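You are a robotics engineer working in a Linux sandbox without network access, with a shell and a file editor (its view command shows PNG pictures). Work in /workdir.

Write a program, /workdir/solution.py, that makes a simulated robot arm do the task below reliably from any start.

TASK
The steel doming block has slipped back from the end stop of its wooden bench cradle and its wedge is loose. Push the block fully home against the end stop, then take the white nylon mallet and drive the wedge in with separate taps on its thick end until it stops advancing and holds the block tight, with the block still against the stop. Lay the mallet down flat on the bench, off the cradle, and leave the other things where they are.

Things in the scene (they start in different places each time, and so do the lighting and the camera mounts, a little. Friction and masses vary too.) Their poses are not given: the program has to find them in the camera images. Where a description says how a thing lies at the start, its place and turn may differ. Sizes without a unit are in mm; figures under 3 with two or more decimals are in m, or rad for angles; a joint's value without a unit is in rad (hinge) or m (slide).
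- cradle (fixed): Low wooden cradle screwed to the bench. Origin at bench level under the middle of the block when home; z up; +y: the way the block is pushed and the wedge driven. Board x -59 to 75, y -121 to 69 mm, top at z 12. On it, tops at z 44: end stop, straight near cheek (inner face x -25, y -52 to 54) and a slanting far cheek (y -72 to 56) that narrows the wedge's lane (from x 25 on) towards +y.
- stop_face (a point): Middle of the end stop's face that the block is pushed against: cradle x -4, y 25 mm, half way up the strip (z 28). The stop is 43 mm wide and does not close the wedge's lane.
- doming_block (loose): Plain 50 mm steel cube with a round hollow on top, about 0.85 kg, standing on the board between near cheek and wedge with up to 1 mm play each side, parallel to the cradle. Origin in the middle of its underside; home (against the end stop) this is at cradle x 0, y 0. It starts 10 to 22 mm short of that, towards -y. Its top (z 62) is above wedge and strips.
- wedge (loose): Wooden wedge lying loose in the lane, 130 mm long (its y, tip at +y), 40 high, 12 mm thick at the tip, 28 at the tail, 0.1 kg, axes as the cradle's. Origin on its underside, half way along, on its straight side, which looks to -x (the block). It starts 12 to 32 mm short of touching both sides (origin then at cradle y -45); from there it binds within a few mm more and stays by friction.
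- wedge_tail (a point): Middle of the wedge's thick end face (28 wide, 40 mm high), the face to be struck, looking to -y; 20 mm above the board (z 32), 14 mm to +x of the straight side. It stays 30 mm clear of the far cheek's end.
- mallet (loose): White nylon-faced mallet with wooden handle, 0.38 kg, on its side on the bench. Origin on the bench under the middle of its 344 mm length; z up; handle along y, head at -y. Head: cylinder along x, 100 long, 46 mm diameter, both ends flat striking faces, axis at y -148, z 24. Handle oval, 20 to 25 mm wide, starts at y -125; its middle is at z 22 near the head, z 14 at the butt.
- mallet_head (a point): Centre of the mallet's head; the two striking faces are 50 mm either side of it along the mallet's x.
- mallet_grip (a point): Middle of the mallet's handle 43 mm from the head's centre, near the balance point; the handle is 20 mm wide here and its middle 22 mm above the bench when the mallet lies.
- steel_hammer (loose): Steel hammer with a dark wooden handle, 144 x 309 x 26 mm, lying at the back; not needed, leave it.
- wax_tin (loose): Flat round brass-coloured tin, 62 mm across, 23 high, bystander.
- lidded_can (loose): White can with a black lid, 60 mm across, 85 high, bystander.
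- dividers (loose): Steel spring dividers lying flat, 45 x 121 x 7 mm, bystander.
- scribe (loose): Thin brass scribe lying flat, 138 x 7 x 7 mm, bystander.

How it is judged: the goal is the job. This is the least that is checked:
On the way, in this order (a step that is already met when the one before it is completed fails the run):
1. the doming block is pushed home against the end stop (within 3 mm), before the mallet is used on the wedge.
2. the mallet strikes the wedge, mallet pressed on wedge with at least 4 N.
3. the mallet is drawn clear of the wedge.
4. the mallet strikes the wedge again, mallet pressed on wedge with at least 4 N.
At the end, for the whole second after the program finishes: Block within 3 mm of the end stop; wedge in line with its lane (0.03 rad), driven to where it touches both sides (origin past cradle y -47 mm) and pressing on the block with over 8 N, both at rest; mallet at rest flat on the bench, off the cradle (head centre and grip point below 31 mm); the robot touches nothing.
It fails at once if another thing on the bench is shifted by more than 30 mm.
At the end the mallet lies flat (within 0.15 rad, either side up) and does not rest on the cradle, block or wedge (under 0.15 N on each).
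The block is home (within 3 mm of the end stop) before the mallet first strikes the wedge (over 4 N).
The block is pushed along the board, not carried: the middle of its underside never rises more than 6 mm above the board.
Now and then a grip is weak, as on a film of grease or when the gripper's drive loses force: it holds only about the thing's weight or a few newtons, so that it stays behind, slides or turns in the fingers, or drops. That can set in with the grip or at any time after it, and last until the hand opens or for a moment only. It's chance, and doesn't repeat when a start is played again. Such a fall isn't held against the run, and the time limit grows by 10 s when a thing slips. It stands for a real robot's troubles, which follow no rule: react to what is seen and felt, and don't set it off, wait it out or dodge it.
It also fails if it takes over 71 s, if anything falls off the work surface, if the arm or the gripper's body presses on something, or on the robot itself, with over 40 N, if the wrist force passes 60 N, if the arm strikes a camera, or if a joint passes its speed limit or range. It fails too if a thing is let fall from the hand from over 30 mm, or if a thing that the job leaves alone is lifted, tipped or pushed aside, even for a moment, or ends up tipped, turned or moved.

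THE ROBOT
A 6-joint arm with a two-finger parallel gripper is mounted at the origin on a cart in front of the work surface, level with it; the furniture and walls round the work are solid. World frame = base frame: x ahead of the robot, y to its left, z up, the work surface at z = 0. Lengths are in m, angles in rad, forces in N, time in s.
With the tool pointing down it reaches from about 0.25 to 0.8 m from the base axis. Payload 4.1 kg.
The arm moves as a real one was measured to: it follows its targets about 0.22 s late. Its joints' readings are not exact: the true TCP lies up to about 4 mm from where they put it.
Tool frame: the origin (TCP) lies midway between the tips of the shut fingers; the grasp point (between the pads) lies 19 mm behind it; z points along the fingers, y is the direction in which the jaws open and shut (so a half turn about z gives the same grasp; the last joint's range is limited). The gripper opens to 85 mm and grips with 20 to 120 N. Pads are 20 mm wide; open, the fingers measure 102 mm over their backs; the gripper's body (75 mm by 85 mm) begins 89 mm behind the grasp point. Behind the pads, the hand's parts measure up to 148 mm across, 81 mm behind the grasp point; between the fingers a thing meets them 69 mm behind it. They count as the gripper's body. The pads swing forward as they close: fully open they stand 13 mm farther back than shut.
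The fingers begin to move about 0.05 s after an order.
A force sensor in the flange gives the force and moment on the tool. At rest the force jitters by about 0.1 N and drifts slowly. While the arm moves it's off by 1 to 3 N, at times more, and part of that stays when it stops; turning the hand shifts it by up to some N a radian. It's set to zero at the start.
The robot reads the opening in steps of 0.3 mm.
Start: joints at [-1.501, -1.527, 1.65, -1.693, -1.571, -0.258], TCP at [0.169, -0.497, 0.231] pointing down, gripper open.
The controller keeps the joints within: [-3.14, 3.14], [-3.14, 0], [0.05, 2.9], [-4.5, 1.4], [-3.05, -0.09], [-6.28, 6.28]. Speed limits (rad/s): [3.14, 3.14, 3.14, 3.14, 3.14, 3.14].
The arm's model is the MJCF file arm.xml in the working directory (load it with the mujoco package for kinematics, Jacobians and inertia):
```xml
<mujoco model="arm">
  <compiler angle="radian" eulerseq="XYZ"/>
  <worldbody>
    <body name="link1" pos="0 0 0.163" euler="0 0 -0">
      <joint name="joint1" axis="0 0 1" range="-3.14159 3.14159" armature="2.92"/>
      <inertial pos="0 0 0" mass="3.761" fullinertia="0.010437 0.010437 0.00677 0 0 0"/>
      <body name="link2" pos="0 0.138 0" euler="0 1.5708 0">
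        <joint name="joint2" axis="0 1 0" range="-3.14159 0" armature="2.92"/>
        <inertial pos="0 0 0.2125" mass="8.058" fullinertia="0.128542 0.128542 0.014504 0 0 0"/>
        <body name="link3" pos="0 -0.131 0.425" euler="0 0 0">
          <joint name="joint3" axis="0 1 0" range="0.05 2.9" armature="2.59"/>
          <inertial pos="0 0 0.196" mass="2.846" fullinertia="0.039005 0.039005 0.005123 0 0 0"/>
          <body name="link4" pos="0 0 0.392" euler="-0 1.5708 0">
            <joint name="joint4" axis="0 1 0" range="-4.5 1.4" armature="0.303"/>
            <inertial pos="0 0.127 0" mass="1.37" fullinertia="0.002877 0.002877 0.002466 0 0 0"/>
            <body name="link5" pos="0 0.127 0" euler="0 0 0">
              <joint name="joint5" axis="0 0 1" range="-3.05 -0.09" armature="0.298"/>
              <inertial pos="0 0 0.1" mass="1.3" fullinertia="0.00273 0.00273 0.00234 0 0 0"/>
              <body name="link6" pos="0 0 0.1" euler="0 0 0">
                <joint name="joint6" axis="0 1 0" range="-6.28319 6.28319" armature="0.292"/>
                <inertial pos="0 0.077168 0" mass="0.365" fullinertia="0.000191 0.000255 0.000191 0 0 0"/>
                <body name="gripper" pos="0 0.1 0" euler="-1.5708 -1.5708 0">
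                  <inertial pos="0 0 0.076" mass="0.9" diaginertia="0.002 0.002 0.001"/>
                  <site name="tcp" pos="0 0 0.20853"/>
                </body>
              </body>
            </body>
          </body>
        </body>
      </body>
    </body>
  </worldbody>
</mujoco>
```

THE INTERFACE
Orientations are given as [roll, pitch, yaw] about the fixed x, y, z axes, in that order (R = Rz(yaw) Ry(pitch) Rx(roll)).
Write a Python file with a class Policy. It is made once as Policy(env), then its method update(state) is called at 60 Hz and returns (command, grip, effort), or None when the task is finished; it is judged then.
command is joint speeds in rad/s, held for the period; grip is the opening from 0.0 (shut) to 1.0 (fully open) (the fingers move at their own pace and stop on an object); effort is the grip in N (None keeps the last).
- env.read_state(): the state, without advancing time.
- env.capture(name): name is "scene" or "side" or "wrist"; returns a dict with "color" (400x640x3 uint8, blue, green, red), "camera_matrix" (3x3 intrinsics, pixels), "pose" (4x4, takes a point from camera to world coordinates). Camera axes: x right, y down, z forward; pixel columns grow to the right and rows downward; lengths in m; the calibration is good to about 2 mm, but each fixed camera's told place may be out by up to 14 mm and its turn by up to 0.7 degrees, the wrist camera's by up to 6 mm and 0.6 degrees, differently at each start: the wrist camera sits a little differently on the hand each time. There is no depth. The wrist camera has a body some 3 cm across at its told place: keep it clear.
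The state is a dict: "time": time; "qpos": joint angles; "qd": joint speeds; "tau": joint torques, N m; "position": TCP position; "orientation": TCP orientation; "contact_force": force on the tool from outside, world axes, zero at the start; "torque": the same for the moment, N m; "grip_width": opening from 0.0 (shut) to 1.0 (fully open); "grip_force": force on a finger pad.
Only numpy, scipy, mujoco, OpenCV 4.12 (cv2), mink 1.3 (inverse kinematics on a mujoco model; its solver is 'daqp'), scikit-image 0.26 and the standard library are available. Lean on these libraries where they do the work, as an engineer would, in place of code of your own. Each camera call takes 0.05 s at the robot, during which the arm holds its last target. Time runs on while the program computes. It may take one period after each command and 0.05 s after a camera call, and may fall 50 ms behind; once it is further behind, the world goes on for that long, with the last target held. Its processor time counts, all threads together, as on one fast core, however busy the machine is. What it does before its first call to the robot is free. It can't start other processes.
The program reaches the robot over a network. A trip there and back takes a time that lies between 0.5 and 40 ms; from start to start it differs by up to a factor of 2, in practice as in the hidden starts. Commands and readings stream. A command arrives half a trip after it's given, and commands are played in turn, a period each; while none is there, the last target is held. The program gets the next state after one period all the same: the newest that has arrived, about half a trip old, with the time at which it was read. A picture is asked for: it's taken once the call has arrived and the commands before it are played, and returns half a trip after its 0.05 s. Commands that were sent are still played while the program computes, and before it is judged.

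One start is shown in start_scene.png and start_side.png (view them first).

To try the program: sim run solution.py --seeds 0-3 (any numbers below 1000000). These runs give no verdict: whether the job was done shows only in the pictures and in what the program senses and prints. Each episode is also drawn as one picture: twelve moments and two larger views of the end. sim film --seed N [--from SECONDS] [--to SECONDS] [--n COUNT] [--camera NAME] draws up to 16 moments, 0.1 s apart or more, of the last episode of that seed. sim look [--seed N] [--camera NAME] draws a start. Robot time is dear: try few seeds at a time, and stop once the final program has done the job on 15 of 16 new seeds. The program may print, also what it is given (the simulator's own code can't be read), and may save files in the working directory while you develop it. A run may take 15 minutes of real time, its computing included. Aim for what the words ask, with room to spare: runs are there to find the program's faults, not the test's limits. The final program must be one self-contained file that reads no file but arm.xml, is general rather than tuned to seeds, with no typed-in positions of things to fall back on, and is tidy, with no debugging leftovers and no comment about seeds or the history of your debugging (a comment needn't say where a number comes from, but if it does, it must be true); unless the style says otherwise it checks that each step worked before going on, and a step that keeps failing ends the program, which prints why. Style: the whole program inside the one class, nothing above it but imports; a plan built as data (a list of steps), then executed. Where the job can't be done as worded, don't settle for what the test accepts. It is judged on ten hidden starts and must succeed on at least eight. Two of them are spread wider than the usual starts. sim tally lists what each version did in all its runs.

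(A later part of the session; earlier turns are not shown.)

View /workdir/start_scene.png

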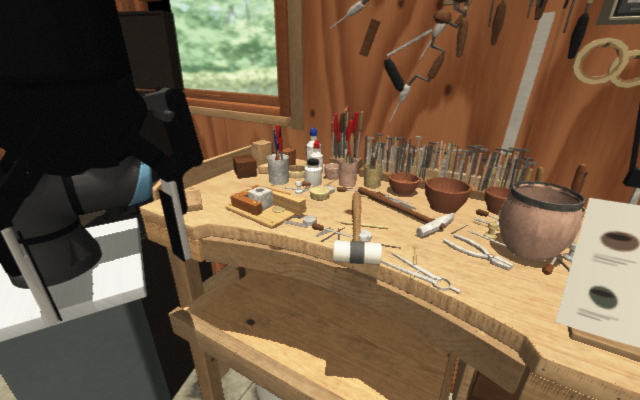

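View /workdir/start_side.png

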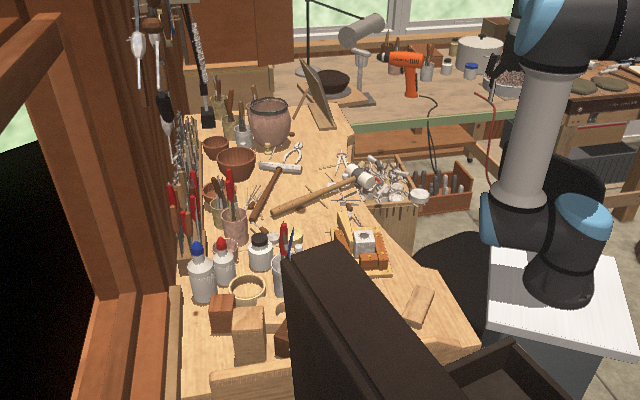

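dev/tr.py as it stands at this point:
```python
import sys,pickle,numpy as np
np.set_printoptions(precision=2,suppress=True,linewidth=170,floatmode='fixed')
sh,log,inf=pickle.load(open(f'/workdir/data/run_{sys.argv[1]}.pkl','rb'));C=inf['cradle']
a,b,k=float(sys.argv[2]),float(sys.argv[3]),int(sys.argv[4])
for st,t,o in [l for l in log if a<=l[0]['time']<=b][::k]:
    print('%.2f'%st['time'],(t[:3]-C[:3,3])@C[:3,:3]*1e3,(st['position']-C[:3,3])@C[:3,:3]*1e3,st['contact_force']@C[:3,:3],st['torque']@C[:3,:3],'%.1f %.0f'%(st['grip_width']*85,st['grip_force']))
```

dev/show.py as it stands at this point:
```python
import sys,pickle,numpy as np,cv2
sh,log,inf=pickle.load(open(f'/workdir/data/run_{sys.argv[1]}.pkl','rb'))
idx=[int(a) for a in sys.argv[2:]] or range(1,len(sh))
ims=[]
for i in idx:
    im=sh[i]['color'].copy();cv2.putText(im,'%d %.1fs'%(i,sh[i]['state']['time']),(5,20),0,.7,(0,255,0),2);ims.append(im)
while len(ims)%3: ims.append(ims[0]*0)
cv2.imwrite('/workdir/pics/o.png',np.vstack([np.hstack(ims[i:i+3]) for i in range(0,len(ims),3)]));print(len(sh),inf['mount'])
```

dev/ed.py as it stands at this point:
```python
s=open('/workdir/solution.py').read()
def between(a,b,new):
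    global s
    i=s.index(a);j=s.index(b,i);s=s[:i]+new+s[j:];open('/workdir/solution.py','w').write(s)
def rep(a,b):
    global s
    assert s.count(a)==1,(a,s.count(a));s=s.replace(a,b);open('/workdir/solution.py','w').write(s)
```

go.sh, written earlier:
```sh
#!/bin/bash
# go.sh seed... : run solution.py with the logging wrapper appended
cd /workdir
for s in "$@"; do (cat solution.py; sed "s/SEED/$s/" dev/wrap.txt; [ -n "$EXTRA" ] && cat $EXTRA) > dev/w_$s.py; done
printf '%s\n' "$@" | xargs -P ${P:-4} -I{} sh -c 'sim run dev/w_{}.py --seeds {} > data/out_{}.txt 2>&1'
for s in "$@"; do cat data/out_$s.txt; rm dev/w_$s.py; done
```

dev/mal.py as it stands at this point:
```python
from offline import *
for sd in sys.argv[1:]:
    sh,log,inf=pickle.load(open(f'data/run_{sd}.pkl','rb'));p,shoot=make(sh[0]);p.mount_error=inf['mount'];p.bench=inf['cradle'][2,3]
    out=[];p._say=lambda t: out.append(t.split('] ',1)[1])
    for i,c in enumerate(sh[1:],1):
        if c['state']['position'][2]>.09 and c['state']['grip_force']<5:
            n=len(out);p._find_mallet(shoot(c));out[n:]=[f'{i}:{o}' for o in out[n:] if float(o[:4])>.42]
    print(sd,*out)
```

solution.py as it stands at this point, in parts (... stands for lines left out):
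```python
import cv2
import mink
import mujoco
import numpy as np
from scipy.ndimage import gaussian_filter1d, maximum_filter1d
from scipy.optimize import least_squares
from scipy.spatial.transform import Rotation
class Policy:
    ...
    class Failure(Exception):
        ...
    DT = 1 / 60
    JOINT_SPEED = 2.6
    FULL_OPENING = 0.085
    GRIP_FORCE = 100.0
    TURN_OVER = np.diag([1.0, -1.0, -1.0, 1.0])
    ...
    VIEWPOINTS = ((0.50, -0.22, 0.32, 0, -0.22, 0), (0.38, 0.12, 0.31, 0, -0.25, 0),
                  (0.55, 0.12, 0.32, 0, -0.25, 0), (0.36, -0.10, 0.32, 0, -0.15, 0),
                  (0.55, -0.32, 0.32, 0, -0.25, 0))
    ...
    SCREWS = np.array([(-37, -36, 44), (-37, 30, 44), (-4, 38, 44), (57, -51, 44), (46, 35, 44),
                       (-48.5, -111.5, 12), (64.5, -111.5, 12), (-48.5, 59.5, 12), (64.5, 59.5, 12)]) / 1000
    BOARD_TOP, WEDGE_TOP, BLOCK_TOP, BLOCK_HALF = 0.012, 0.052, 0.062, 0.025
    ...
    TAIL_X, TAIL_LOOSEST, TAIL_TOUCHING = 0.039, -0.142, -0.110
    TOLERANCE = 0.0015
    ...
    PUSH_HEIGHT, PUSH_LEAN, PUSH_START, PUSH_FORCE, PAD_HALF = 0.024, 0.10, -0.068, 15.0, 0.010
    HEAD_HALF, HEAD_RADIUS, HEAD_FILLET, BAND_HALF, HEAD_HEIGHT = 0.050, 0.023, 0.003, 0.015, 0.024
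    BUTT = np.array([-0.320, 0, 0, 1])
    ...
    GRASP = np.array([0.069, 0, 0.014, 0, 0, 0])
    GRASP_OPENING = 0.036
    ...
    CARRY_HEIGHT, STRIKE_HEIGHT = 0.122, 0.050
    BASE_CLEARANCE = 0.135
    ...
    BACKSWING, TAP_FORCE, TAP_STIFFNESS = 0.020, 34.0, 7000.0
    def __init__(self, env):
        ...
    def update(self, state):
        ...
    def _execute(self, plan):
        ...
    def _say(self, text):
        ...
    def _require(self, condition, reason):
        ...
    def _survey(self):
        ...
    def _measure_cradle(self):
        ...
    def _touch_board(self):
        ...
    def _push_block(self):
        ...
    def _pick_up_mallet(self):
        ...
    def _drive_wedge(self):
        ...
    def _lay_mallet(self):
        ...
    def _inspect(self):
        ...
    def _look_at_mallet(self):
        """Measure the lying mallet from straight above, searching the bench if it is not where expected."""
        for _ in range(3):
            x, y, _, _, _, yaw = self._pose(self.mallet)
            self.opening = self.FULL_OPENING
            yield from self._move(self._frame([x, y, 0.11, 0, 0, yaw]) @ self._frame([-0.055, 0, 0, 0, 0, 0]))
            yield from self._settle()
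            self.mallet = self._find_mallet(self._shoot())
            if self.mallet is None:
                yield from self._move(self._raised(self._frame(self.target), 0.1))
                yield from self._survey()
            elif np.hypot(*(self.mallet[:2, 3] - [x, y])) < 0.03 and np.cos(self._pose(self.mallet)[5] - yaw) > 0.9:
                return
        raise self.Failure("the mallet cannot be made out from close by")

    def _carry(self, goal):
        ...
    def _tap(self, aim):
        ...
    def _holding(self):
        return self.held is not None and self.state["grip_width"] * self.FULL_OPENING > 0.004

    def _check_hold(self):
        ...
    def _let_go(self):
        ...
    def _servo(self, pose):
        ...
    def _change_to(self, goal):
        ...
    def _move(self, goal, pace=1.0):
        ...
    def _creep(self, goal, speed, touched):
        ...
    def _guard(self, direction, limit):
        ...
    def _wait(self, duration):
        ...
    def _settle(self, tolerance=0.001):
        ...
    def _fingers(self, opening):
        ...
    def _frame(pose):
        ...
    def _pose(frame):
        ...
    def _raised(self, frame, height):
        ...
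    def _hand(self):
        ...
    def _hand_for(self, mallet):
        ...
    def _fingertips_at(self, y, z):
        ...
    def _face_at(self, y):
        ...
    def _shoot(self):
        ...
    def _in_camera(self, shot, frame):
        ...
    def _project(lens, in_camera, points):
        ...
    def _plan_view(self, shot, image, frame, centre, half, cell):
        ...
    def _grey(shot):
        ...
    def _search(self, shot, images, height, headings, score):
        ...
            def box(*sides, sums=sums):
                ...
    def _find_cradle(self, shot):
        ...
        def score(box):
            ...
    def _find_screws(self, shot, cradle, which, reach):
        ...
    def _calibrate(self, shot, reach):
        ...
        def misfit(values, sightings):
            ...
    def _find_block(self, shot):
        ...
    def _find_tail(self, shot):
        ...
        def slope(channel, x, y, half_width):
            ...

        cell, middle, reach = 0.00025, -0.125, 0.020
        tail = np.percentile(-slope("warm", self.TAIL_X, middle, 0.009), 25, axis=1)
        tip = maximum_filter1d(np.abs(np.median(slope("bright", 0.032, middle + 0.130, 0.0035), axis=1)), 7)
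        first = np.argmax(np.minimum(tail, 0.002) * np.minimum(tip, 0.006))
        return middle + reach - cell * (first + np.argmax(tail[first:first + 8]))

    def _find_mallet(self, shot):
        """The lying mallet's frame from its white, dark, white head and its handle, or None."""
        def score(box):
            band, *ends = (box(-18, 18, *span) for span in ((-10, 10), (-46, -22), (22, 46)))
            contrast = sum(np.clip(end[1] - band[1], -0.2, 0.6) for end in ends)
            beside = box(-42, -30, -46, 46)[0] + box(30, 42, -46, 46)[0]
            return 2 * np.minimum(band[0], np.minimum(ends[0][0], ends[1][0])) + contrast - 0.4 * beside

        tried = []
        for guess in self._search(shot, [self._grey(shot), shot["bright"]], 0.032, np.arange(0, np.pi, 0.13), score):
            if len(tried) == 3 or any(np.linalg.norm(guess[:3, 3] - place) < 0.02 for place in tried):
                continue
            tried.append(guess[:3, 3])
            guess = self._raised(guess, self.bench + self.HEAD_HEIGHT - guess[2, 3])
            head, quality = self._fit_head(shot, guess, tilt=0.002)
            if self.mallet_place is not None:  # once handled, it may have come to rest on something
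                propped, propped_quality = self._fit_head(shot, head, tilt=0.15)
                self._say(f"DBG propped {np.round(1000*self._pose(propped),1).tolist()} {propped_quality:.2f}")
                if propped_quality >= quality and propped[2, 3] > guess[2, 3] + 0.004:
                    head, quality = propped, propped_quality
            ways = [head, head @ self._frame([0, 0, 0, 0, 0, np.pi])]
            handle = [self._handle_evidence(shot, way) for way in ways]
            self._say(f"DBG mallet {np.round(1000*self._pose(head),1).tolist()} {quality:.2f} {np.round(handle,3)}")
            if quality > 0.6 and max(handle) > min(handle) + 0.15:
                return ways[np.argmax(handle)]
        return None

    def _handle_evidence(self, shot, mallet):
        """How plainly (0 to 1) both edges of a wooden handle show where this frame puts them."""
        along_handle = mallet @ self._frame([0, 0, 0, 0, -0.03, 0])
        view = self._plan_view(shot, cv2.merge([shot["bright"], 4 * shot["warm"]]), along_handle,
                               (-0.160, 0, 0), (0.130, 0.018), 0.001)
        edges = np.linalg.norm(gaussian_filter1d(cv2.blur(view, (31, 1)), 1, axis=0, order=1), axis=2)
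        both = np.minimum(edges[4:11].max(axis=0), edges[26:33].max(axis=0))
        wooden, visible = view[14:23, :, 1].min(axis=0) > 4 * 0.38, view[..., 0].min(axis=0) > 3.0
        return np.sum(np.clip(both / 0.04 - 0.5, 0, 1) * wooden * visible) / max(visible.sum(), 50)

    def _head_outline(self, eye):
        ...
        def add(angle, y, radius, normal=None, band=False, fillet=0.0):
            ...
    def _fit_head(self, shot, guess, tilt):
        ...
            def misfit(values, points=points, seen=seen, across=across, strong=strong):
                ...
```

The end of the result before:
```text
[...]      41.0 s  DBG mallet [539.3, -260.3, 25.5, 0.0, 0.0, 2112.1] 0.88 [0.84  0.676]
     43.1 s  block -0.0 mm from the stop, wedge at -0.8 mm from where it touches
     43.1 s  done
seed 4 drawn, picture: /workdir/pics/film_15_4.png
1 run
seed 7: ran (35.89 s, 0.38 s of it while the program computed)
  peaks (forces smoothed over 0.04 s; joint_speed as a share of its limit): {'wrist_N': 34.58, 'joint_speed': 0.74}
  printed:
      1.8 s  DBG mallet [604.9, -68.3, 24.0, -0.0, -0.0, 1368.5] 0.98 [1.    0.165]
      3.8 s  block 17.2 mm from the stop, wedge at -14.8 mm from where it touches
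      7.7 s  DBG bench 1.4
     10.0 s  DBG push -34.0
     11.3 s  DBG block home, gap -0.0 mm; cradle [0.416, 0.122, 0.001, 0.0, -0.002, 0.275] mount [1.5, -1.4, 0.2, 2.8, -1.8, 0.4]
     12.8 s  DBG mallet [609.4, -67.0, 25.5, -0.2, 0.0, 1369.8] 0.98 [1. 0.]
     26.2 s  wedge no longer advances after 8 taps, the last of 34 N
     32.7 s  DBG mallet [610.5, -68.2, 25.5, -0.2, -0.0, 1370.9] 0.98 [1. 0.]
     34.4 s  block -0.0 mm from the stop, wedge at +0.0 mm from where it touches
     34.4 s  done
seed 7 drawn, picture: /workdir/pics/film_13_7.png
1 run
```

```bash
cd /workdir; python dev/tr.py 4 14.1 16.2 4; python dev/show.py 4 1 5 6 9 -2 -1
```

View /workdir/pics/o.png

```text
14.10 [ -22.15 -393.02   10.64] [ -22.18 -392.98   12.26] [7.56 3.46 0.67] [ 0.09 -0.26  0.08] 36.1 0
14.17 [ -22.15 -393.02   10.64] [ -22.17 -393.00   11.55] [7.72 3.30 0.71] [ 0.10 -0.25  0.09] 36.1 0
14.23 [ -22.15 -393.02   10.64] [ -22.16 -393.01   11.15] [7.58 3.68 0.68] [ 0.11 -0.25  0.08] 34.8 0
14.30 [ -22.15 -393.02   10.64] [ -22.16 -393.01   10.92] [7.54 3.60 0.26] [ 0.10 -0.25  0.09] 25.3 0
14.37 [ -22.15 -393.02   10.64] [ -22.03 -393.13   11.10] [ 6.23  5.92 11.23] [ 0.83  0.25 -0.02] 16.2 58
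14.43 [ -22.15 -393.02   10.64] [ -21.87 -393.32   11.45] [6.66 5.49 8.76] [ 0.62  0.06 -0.01] 12.8 101
14.50 [ -22.15 -393.02   10.64] [ -21.87 -393.33   11.45] [6.42 5.67 9.06] [ 0.70  0.08 -0.01] 12.8 101
14.57 [ -22.15 -393.01   12.98] [ -21.87 -393.31   11.44] [6.62 5.69 8.84] [ 0.70  0.06 -0.07] 12.8 102
14.63 [ -22.15 -393.00   18.90] [ -22.00 -393.12   11.22] [8.58 4.07 0.99] [ 0.08 -0.53  0.07] 19.2 14
14.70 [ -22.14 -392.99   25.64] [ -22.16 -392.89   11.86] [ 7.81  4.35 -1.19] [ 0.20 -0.39  0.08] 19.9 8
14.77 [ -22.14 -392.98   30.04] [ -22.19 -392.82   14.52] [ 8.04  3.43 -1.23] [ 0.20 -0.37  0.07] 19.9 7
14.83 [ -22.14 -392.98   30.64] [ -22.16 -392.88   18.68] [ 7.31  3.67 -0.45] [ 0.18 -0.26  0.08] 19.9 7
14.90 [ -22.14 -392.98   30.64] [ -22.12 -393.01   22.93] [ 8.14  3.81 -0.43] [ 0.17 -0.34  0.07] 19.9 5
14.97 [ -22.14 -392.98   30.64] [ -22.02 -393.22   26.26] [7.64 2.91 4.83] [ 0.10 -0.28  0.07] 17.5 8
15.03 [ -22.14 -392.98   30.64] [ -21.79 -393.49   28.69] [6.87 3.34 9.86] [0.11 0.08 0.07] 14.8 9
15.10 [ -22.14 -392.98   29.89] [ -21.72 -393.99   30.51] [ 5.44  1.98 13.76] [-0.13  0.38  0.08] 9.8 9
15.17 [ -22.14 -392.98   28.89] [ -21.74 -394.02   31.24] [ 5.60  1.98 12.86] [-0.14  0.36  0.08] 7.8 8
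15.23 [ -22.14 -392.98   27.89] [ -21.74 -394.03   31.33] [ 5.82  1.95 13.91] [-0.18  0.31  0.08] 7.4 9
15.30 [ -22.14 -392.98   26.89] [ -21.70 -394.10   31.18] [ 5.12  2.99 17.96] [0.08 0.59 0.09] 7.4 11
15.37 [ -22.14 -392.98   31.12] [ -21.60 -394.36   30.97] [ 4.21  2.64 24.16] [0.07 0.83 0.08] 7.4 15
15.43 [ -22.14 -392.98   31.12] [ -21.69 -394.09   30.78] [8.03 4.15 0.81] [ 0.24 -0.35  0.08] 11.5 0
15.50 [ -22.14 -392.98   31.12] [ -22.12 -393.10   30.00] [ 7.43  3.40 -0.45] [ 0.12 -0.23  0.07] 21.6 0
15.57 [ -22.14 -392.98   31.12] [ -22.14 -393.01   30.30] [7.54 2.93 0.00] [ 0.10 -0.24  0.07] 31.4 0
15.63 [ -22.14 -392.98   31.12] [ -22.13 -392.99   30.62] [7.48 3.13 0.12] [ 0.09 -0.26  0.07] 36.1 0
15.70 [ -22.14 -392.98   31.12] [ -22.13 -393.00   30.85] [7.47 3.25 0.05] [ 0.09 -0.25  0.07] 36.1 0
15.77 [ -22.14 -392.98   31.12] [ -22.12 -393.00   30.97] [7.36 3.18 0.11] [ 0.09 -0.24  0.08] 36.1 0
15.83 [ -22.14 -392.97   32.54] [ -22.14 -392.98   31.04] [7.32 3.28 0.23] [ 0.10 -0.24  0.09] 36.1 0
15.90 [ -22.14 -392.96   38.58] [ -22.15 -392.97   31.13] [7.49 3.09 0.08] [ 0.08 -0.24  0.07] 36.1 0
15.97 [ -22.14 -392.94   48.35] [ -22.20 -392.89   31.91] [ 7.17  3.65 -1.03] [ 0.11 -0.23  0.09] 36.1 0
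16.03 [ -22.14 -392.91   60.16] [ -22.25 -392.83   34.63] [ 7.21  2.99 -1.05] [ 0.09 -0.24  0.08] 36.1 0
16.10 [ -22.13 -392.89   71.96] [ -22.25 -392.83   39.99] [ 7.11  3.46 -1.42] [ 0.12 -0.22  0.07] 36.1 0
16.17 [ -22.13 -392.87   81.73] [ -22.17 -392.91   47.83] [ 6.49  3.70 -0.90] [ 0.09 -0.21  0.08] 36.1 0
24 [-0.00030536  0.00077042 -0.00503971 -0.00121587  0.00039004 -0.00021875]
```

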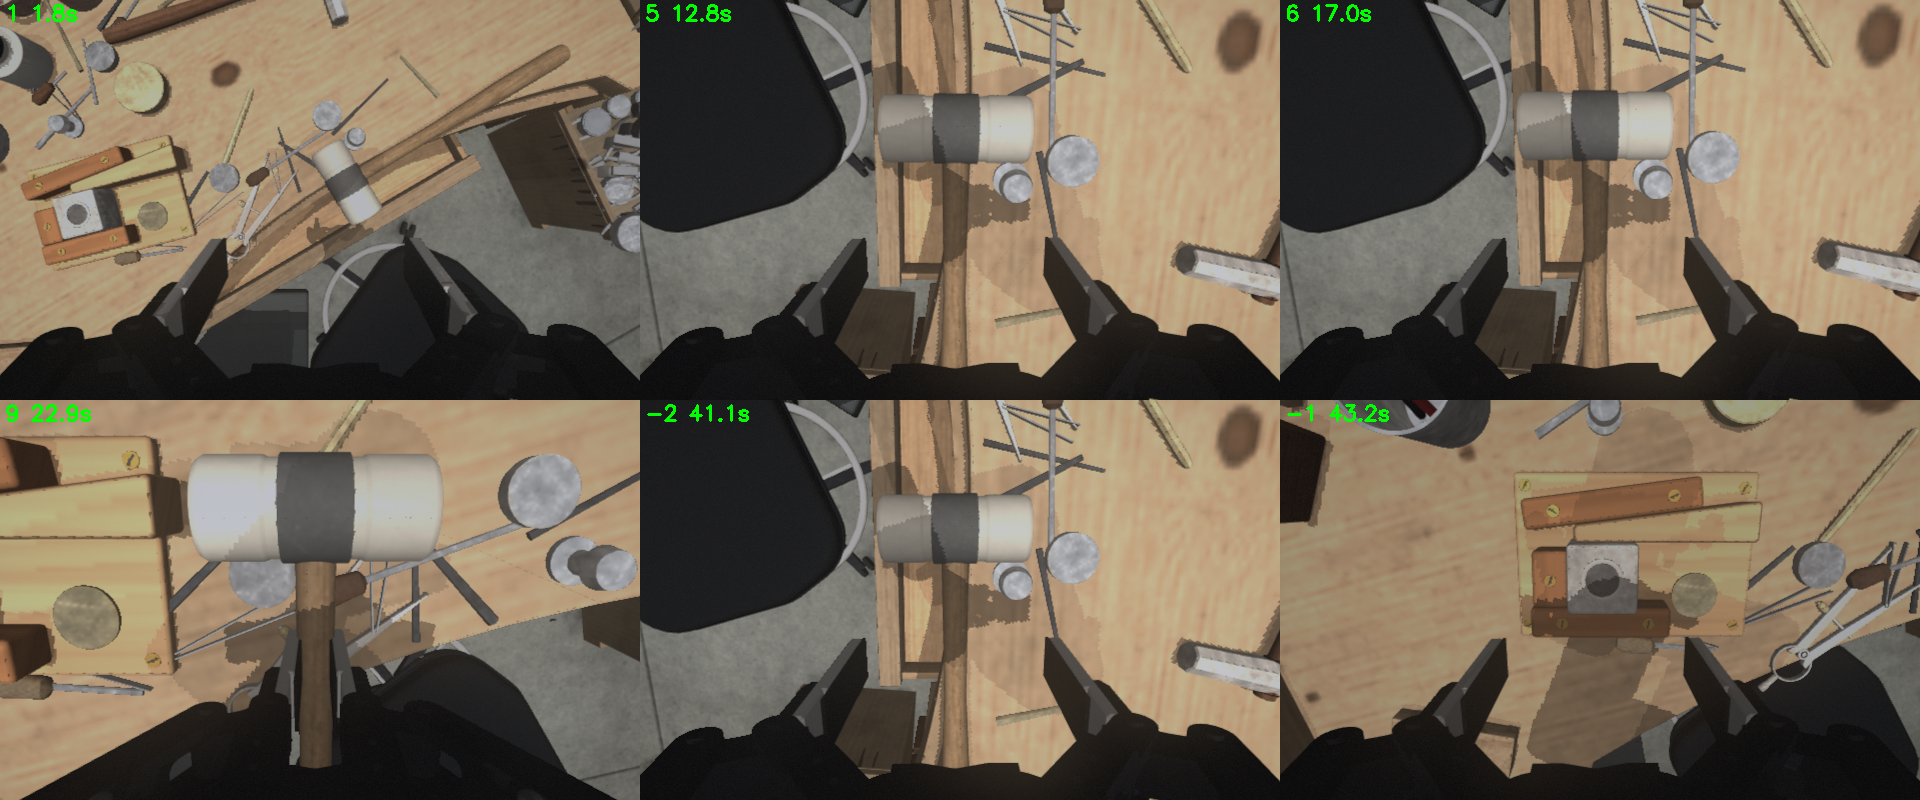

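```bash
cd /workdir; PYTHONPATH=dev python - <<'E'
from ed import *
rep('''    def _find_mallet(self, shot):
        """The lying mallet's frame from its white, dark, white head and its handle, or None."""''','''    def _find_mallet(self, shot, heading=None):
        """The lying mallet's frame from its white, dark, white head and its handle, or None.
        An expected heading settles the handle's side where the picture leaves it in doubt."""''')
rep('''for way in ways]
''','''for way in ways]
            if heading is not None:
                handle = [value + 0.2 * np.cos(self._pose(way)[5] - heading) for value, way in zip(handle, ways)]
''')
rep("self._find_mallet(self._shoot())","self._find_mallet(self._shoot(), heading=yaw)")
rep("> 4 * 0.38","> 4 * 0.33")
rep("max(visible.sum(), 50)","max(visible.sum(), 100)")
rep("self.FULL_OPENING > 0.004","self.FULL_OPENING > 0.009")
E
cat > dev/drop.sh <<'E'
#!/bin/bash
# drop.sh seed:seconds_after_first_grip ... : the wrapper opens the fingers briefly
cd /workdir
for a in "$@"; do s=${a%:*}; t=${a#*:}
cat > dev/x_$s.txt <<X
_Logged = Policy
class Policy(_Logged):
    t0 = None
    def update(s, st):
        r = super().update(st)
        if s.t0 is None and s.held is not None: s.t0 = st['time']; print('INJECT at', s.t0 + $t)
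        if r and s.t0 and 0 < st['time'] - s.t0 - $t < 0.25: return r[0], 21.5 / 85, 20
        return r
X
EXTRA=dev/x_$s.txt dev/go.sh $s > data/drop_$s.txt &
done; wait
for a in "$@"; do grep -v "DBG held\|DBG tap\|DBG b\|DBG push" data/drop_${a%:*}.txt; done
E
chmod +x dev/drop.sh; dev/drop.sh 7:2.6 3:3.6 2:10.3 8:6.2
```

```text
seed 7: ran (48.0 s, 0.38 s of it while the program computed)
  peaks (forces smoothed over 0.04 s; joint_speed as a share of its limit): {'wrist_N': 34.36, 'joint_speed': 0.74}
  printed:
      1.8 s  DBG mallet [604.9, -68.3, 24.0, -0.0, -0.0, 1368.5] 0.98 [1.    0.174]
      3.8 s  block 17.2 mm from the stop, wedge at -14.8 mm from where it touches
     12.8 s  DBG mallet [609.4, -67.0, 25.6, -0.2, 0.0, 1369.5] 0.98 [ 1.2 -0.2]
    INJECT at 17.125
     18.1 s  could not drive the wedge: the mallet is not in the hand
     19.7 s  DBG propped [473.6, -137.4, 26.1, 14.8, -0.0, 3104.8] 0.92
     19.7 s  DBG mallet [473.5, -137.4, 25.7, 0.8, -0.0, 3103.0] 0.92 [0.075 1.17 ]
     20.8 s  DBG propped [473.3, -137.7, 25.8, -12.4, 0.0, -35.5] 1.00
     20.8 s  DBG mallet [473.3, -137.5, 25.7, -0.1, 0.0, -36.7] 1.00 [ 1.2   -0.119]
     23.1 s  could not drive the wedge: the mallet has slipped in the fingers
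     25.8 s  DBG propped [472.7, -138.0, 26.2, 20.6, -0.0, 3107.6] 1.00
     25.8 s  DBG mallet [472.7, -137.7, 25.8, 0.3, -0.0, 3106.5] 1.00 [-0.105  1.2  ]
     39.8 s  wedge no longer advances after 9 taps, the last of 33 N
     44.9 s  DBG propped [609.8, -67.6, 25.4, -13.8, 0.0, 1372.4] 0.98
     44.9 s  DBG mallet [609.7, -67.5, 25.3, -0.1, 0.0, 1371.2] 0.98 [ 1.2 -0.2]
     46.5 s  block -0.0 mm from the stop, wedge at -0.3 mm from where it touches
     46.5 s  done
seed 7 drawn, picture: /workdir/pics/film_18_7.png
1 run
seed 3: ran (48.37 s, 0.38 s of it while the program computed)
  peaks (forces smoothed over 0.04 s; joint_speed as a share of its limit): {'wrist_N': 35.01, 'joint_speed': 0.73}
  printed:
      1.8 s  DBG mallet [552.7, -186.8, 25.4, -0.0, 0.0, 1482.6] 0.98 [0.033 0.982]
      3.7 s  block 16.7 mm from the stop, wedge at -29.0 mm from where it touches
     13.7 s  DBG mallet [554.9, -186.3, 26.8, -0.0, -0.0, 1481.1] 0.98 [-0.198  1.157]
    INJECT at 19.008300000000002
     20.7 s  could not drive the wedge: the mallet fell from the hand
     23.1 s  DBG propped [467.5, -59.5, 25.7, 14.7, 0.0, 1794.8] 0.95
     23.1 s  DBG mallet [467.7, -59.4, 25.7, 0.2, 0.0, 1796.4] 0.95 [1.153 0.231]
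     38.7 s  wedge no longer advances after 10 taps, the last of 35 N
     45.0 s  DBG propped [555.6, -187.4, 26.9, -7.1, -0.0, 1485.4] 0.98
     45.0 s  DBG mallet [555.5, -187.4, 26.9, -0.1, -0.0, 1485.7] 0.98 [-0.2    1.163]
     46.9 s  block 0.2 mm from the stop, wedge at +0.3 mm from where it touches
     46.9 s  done
seed 3 drawn, picture: /workdir/pics/film_17_3.png
1 run
seed 2: ran (51.4 s, 0.6 s of it while the program computed)
  peaks (forces smoothed over 0.04 s; joint_speed as a share of its limit): {'wrist_N': 35.33, 'joint_speed': 0.76}
  printed:
      1.8 s  DBG mallet [526.5, -76.0, 23.7, 0.0, -0.0, 1803.3] 0.95 [0.973 0.045]
      5.1 s  block 10.3 mm from the stop, wedge at -32.2 mm from where it touches
     14.2 s  DBG mallet [531.1, -71.4, 25.5, -0.0, 0.0, 1803.8] 0.93 [ 1.179 -0.2  ]
    INJECT at 26.225
     26.7 s  could not drive the wedge: the mallet is not in the hand
     28.5 s  DBG propped [517.6, 45.5, 32.5, 130.5, 0.0, 223.2] 1.00
     28.5 s  DBG mallet [517.6, 45.5, 32.5, 130.5, 0.0, 223.2] 1.00 [ 1.2 -0.2]
     42.4 s  wedge no longer advances after 9 taps, the last of 34 N
     48.0 s  DBG propped [531.2, -72.1, 25.5, -7.1, -0.0, 1801.9] 0.92
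     48.0 s  DBG mallet [531.1, -72.1, 25.5, -0.0, -0.0, 1801.7] 0.92 [ 1.194 -0.2  ]
     49.9 s  block 0.2 mm from the stop, wedge at -0.3 mm from where it touches
     49.9 s  done
seed 2 drawn, picture: /workdir/pics/film_16_2.png
1 run
seed 8: ran (46.53 s, 0.55 s of it while the program computed)
  peaks (forces smoothed over 0.04 s; joint_speed as a share of its limit): {'wrist_N': 33.7, 'joint_speed': 0.75}
  printed:
      1.8 s  DBG mallet [569.8, -38.2, 23.2, 0.0, -0.0, 1596.0] 1.00 [0.996 0.054]
      5.1 s  block 20.0 mm from the stop, wedge at -28.7 mm from where it touches
     14.0 s  DBG mallet [572.1, -36.3, 25.0, 0.0, 0.0, 1602.5] 0.90 [ 1.2 -0.2]
    INJECT at 21.9583
     22.5 s  could not drive the wedge: the mallet is not in the hand
     24.3 s  DBG propped [491.6, -23.1, 34.0, 69.5, 0.0, 83.8] 0.87
     24.3 s  DBG mallet [491.6, -23.1, 34.0, 69.5, 0.0, 83.8] 0.87 [ 1.2   -0.196]
     38.0 s  wedge no longer advances after 9 taps, the last of 35 N
     43.3 s  DBG propped [572.3, -36.8, 24.9, -3.1, 0.0, 1601.9] 0.92
     43.3 s  DBG mallet [572.3, -36.8, 25.1, -0.0, 0.0, 1600.8] 0.92 [ 1.2 -0.2]
     45.1 s  block -0.0 mm from the stop, wedge at -0.8 mm from where it touches
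     45.1 s  done
seed 8 drawn, picture: /workdir/pics/film_19_8.png
1 run
```

```bash
cd /workdir; grep "DBG held" data/out_7.txt | head -5; python dev/tr.py 7 17.0 18.6 8;python dev/tr.py 7 22 24.6 8; python - <<'E'
import pickle,numpy as np,cv2
rows=[]
for sd,ts in ((7,(1.8,19.7,20.8)),(7,(23.1,25.8,46.5)),(3,(3.7,23.1,46.9)),(2,(5.1,28.5,49.9)),(8,(5.1,24.3,45.1))):
    sh,log,inf=pickle.load(open(f'data/run_{sd}.pkl','rb'));r=[]
    for t in ts:
        c=min(sh,key=lambda c:abs(c['state']['time']-t));im=c['color'].copy();cv2.putText(im,f'{sd} {t}',(5,20),0,.7,(0,255,0),2);r.append(im)
    rows.append(np.hstack(r))
cv2.imwrite('pics/o.png',np.vstack(rows))
E
sim film --seed 7 --from 16.9 --to 18.5 --n 12 --camera side
```

View /workdir/pics/o.png

```text
     15.0 s  DBG held [0.9, 0.1, -1.2, -10.7, 0.0, 1.0] 0.95 12.8 100
     15.8 s  DBG held [-0.0, 0.0, 0.1, -8.4, 0.0, 3.2] 0.87 12.8 100
     23.1 s  DBG held [-0.7, 0.1, -7.0, -25.7, 0.0, -1.0] 0.95 9.8 104
     28.1 s  DBG held [0.2, 0.2, -0.8, -12.9, 0.0, -0.6] 0.87 11.8 100
     28.9 s  DBG held [-0.0, -0.1, -0.1, -20.6, 0.0, 0.6] 0.85 11.8 100
17.01 [ -28.67 -201.47  109.33] [  -7.25 -216.96  109.64] [-3.50  1.64 -3.29] [0.08 0.13 0.03] 12.8 100
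17.14 [ -30.77 -199.96  108.92] [ -20.21 -207.58  109.46] [-3.95  1.86 -3.23] [0.09 0.15 0.03] 12.8 100
17.27 [ -30.78 -199.97   99.72] [ -27.04 -202.62  109.01] [-2.96  1.22  0.68] [0.05 0.09 0.03] 21.3 0
17.41 [ -30.79 -199.99   81.34] [ -29.38 -200.99  104.49] [-3.46  1.66  1.05] [0.05 0.07 0.05] 21.6 0
17.54 [ -30.81 -200.01   60.18] [ -30.13 -200.49   92.13] [-3.10  2.64  0.73] [0.06 0.07 0.05] 8.1 0
17.68 [ -30.83 -200.03   43.59] [ -30.35 -200.39   74.28] [-2.99  1.08  0.20] [0.03 0.06 0.04] 0.0 0
17.81 [ -30.83 -200.04   37.33] [ -30.54 -200.27   56.44] [-3.30  2.43 -0.61] [0.05 0.07 0.06] 0.0 0
17.94 [ -30.83 -200.04   37.33] [ -30.78 -200.08   44.50] [-3.05  2.59  0.30] [0.07 0.06 0.06] 0.0 0
18.07 [ -30.83 -200.04   37.33] [ -30.82 -200.05   39.70] [-3.37  2.16  0.77] [0.05 0.06 0.05] 0.0 0
18.21 [ -30.83 -200.04   37.33] [ -30.84 -199.97   38.05] [-3.96  3.82  1.91] [0.58 0.17 0.06] 3.4 1
18.34 [ -30.83 -200.04   37.33] [ -30.82 -200.03   37.57] [-3.59  1.99  1.02] [0.05 0.06 0.05] 23.3 0
18.48 [ -30.83 -200.04   37.33] [ -30.83 -200.04   37.41] [-3.61  1.72  0.68] [0.05 0.07 0.06] 36.1 0
22.00 [ -81.48 -244.40   10.54] [ -81.46 -244.41   15.09] [-2.11  2.20  0.30] [0.04 0.03 0.04] 36.1 0
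22.13 [ -81.48 -244.40   10.54] [ -81.48 -244.39   11.99] [-2.36  1.86 -0.31] [0.04 0.05 0.05] 36.1 0
22.27 [ -81.48 -244.40   10.54] [ -81.48 -244.40   10.99] [-2.44  2.21 -0.13] [0.04 0.03 0.04] 32.4 0
22.40 [ -81.48 -244.40   10.54] [ -81.39 -244.70   10.97] [-7.09  5.34 18.69] [1.30 1.54 0.11] 13.8 76
22.53 [ -81.48 -244.40   10.70] [ -81.24 -244.87   11.18] [-5.94  4.26 15.32] [0.86 1.12 0.10] 11.8 102
22.67 [ -81.47 -244.39   20.54] [ -81.29 -244.78   11.35] [-2.64  1.67  4.40] [-0.08  0.22  0.10] 11.8 101
22.80 [ -81.46 -244.38   30.39] [ -81.71 -244.10   15.29] [-1.91  1.91 -4.10] [0.02 0.03 0.03] 11.8 100
22.93 [ -81.46 -244.38   30.54] [ -81.43 -244.40   23.65] [-2.68  2.10  2.75] [ 0.14 -0.02  0.02] 11.8 91
23.12 [ -81.46 -244.38   30.54] [ -81.55 -244.26   28.85] [-2.62  2.23 -3.89] [0.04 0.03 0.04] 9.8 104
23.25 [ -81.46 -244.38   28.54] [ -81.58 -244.22   29.78] [-2.16  2.09 -4.13] [0.03 0.03 0.04] 9.8 104
23.38 [ -81.47 -244.38   26.54] [ -81.59 -244.20   29.14] [-2.78  2.43 -4.35] [0.04 0.04 0.05] 9.8 104
23.52 [ -81.47 -244.38   24.54] [ -81.61 -244.18   27.60] [-2.69  2.20 -4.38] [0.02 0.05 0.06] 9.8 104
23.65 [ -81.47 -244.39   22.54] [ -81.61 -244.19   25.75] [-2.44  1.97 -3.95] [0.02 0.04 0.05] 9.8 104
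23.78 [ -81.47 -244.39   20.54] [ -81.62 -244.18   23.79] [-1.81  1.86 -3.85] [0.03 0.01 0.03] 9.8 104
23.92 [ -81.47 -244.39   18.54] [ -81.62 -244.18   21.80] [-2.21  2.11 -4.06] [0.02 0.03 0.04] 9.8 104
24.05 [ -81.47 -244.39   16.54] [ -81.61 -244.20   19.82] [-2.81  1.97 -3.67] [0.01 0.02 0.03] 9.8 104
24.18 [ -81.48 -244.39   14.54] [ -81.56 -244.24   17.87] [-2.03  2.21 -1.59] [ 0.11 -0.04  0.03] 9.8 104
24.32 [ -81.47 -244.39   17.64] [ -81.26 -244.66   17.17] [-3.63  3.49  7.34] [0.39 0.32 0.11] 13.5 68
24.45 [ -81.47 -244.39   17.64] [ -81.46 -244.41   17.23] [-2.70  2.30 -0.03] [0.04 0.05 0.04] 33.1 0
24.58 [ -81.47 -244.39   17.79] [ -81.45 -244.42   17.50] [-2.60  2.16 -0.28] [0.05 0.05 0.05] 36.1 0
picture: /workdir/pics/part_0_7.png
```

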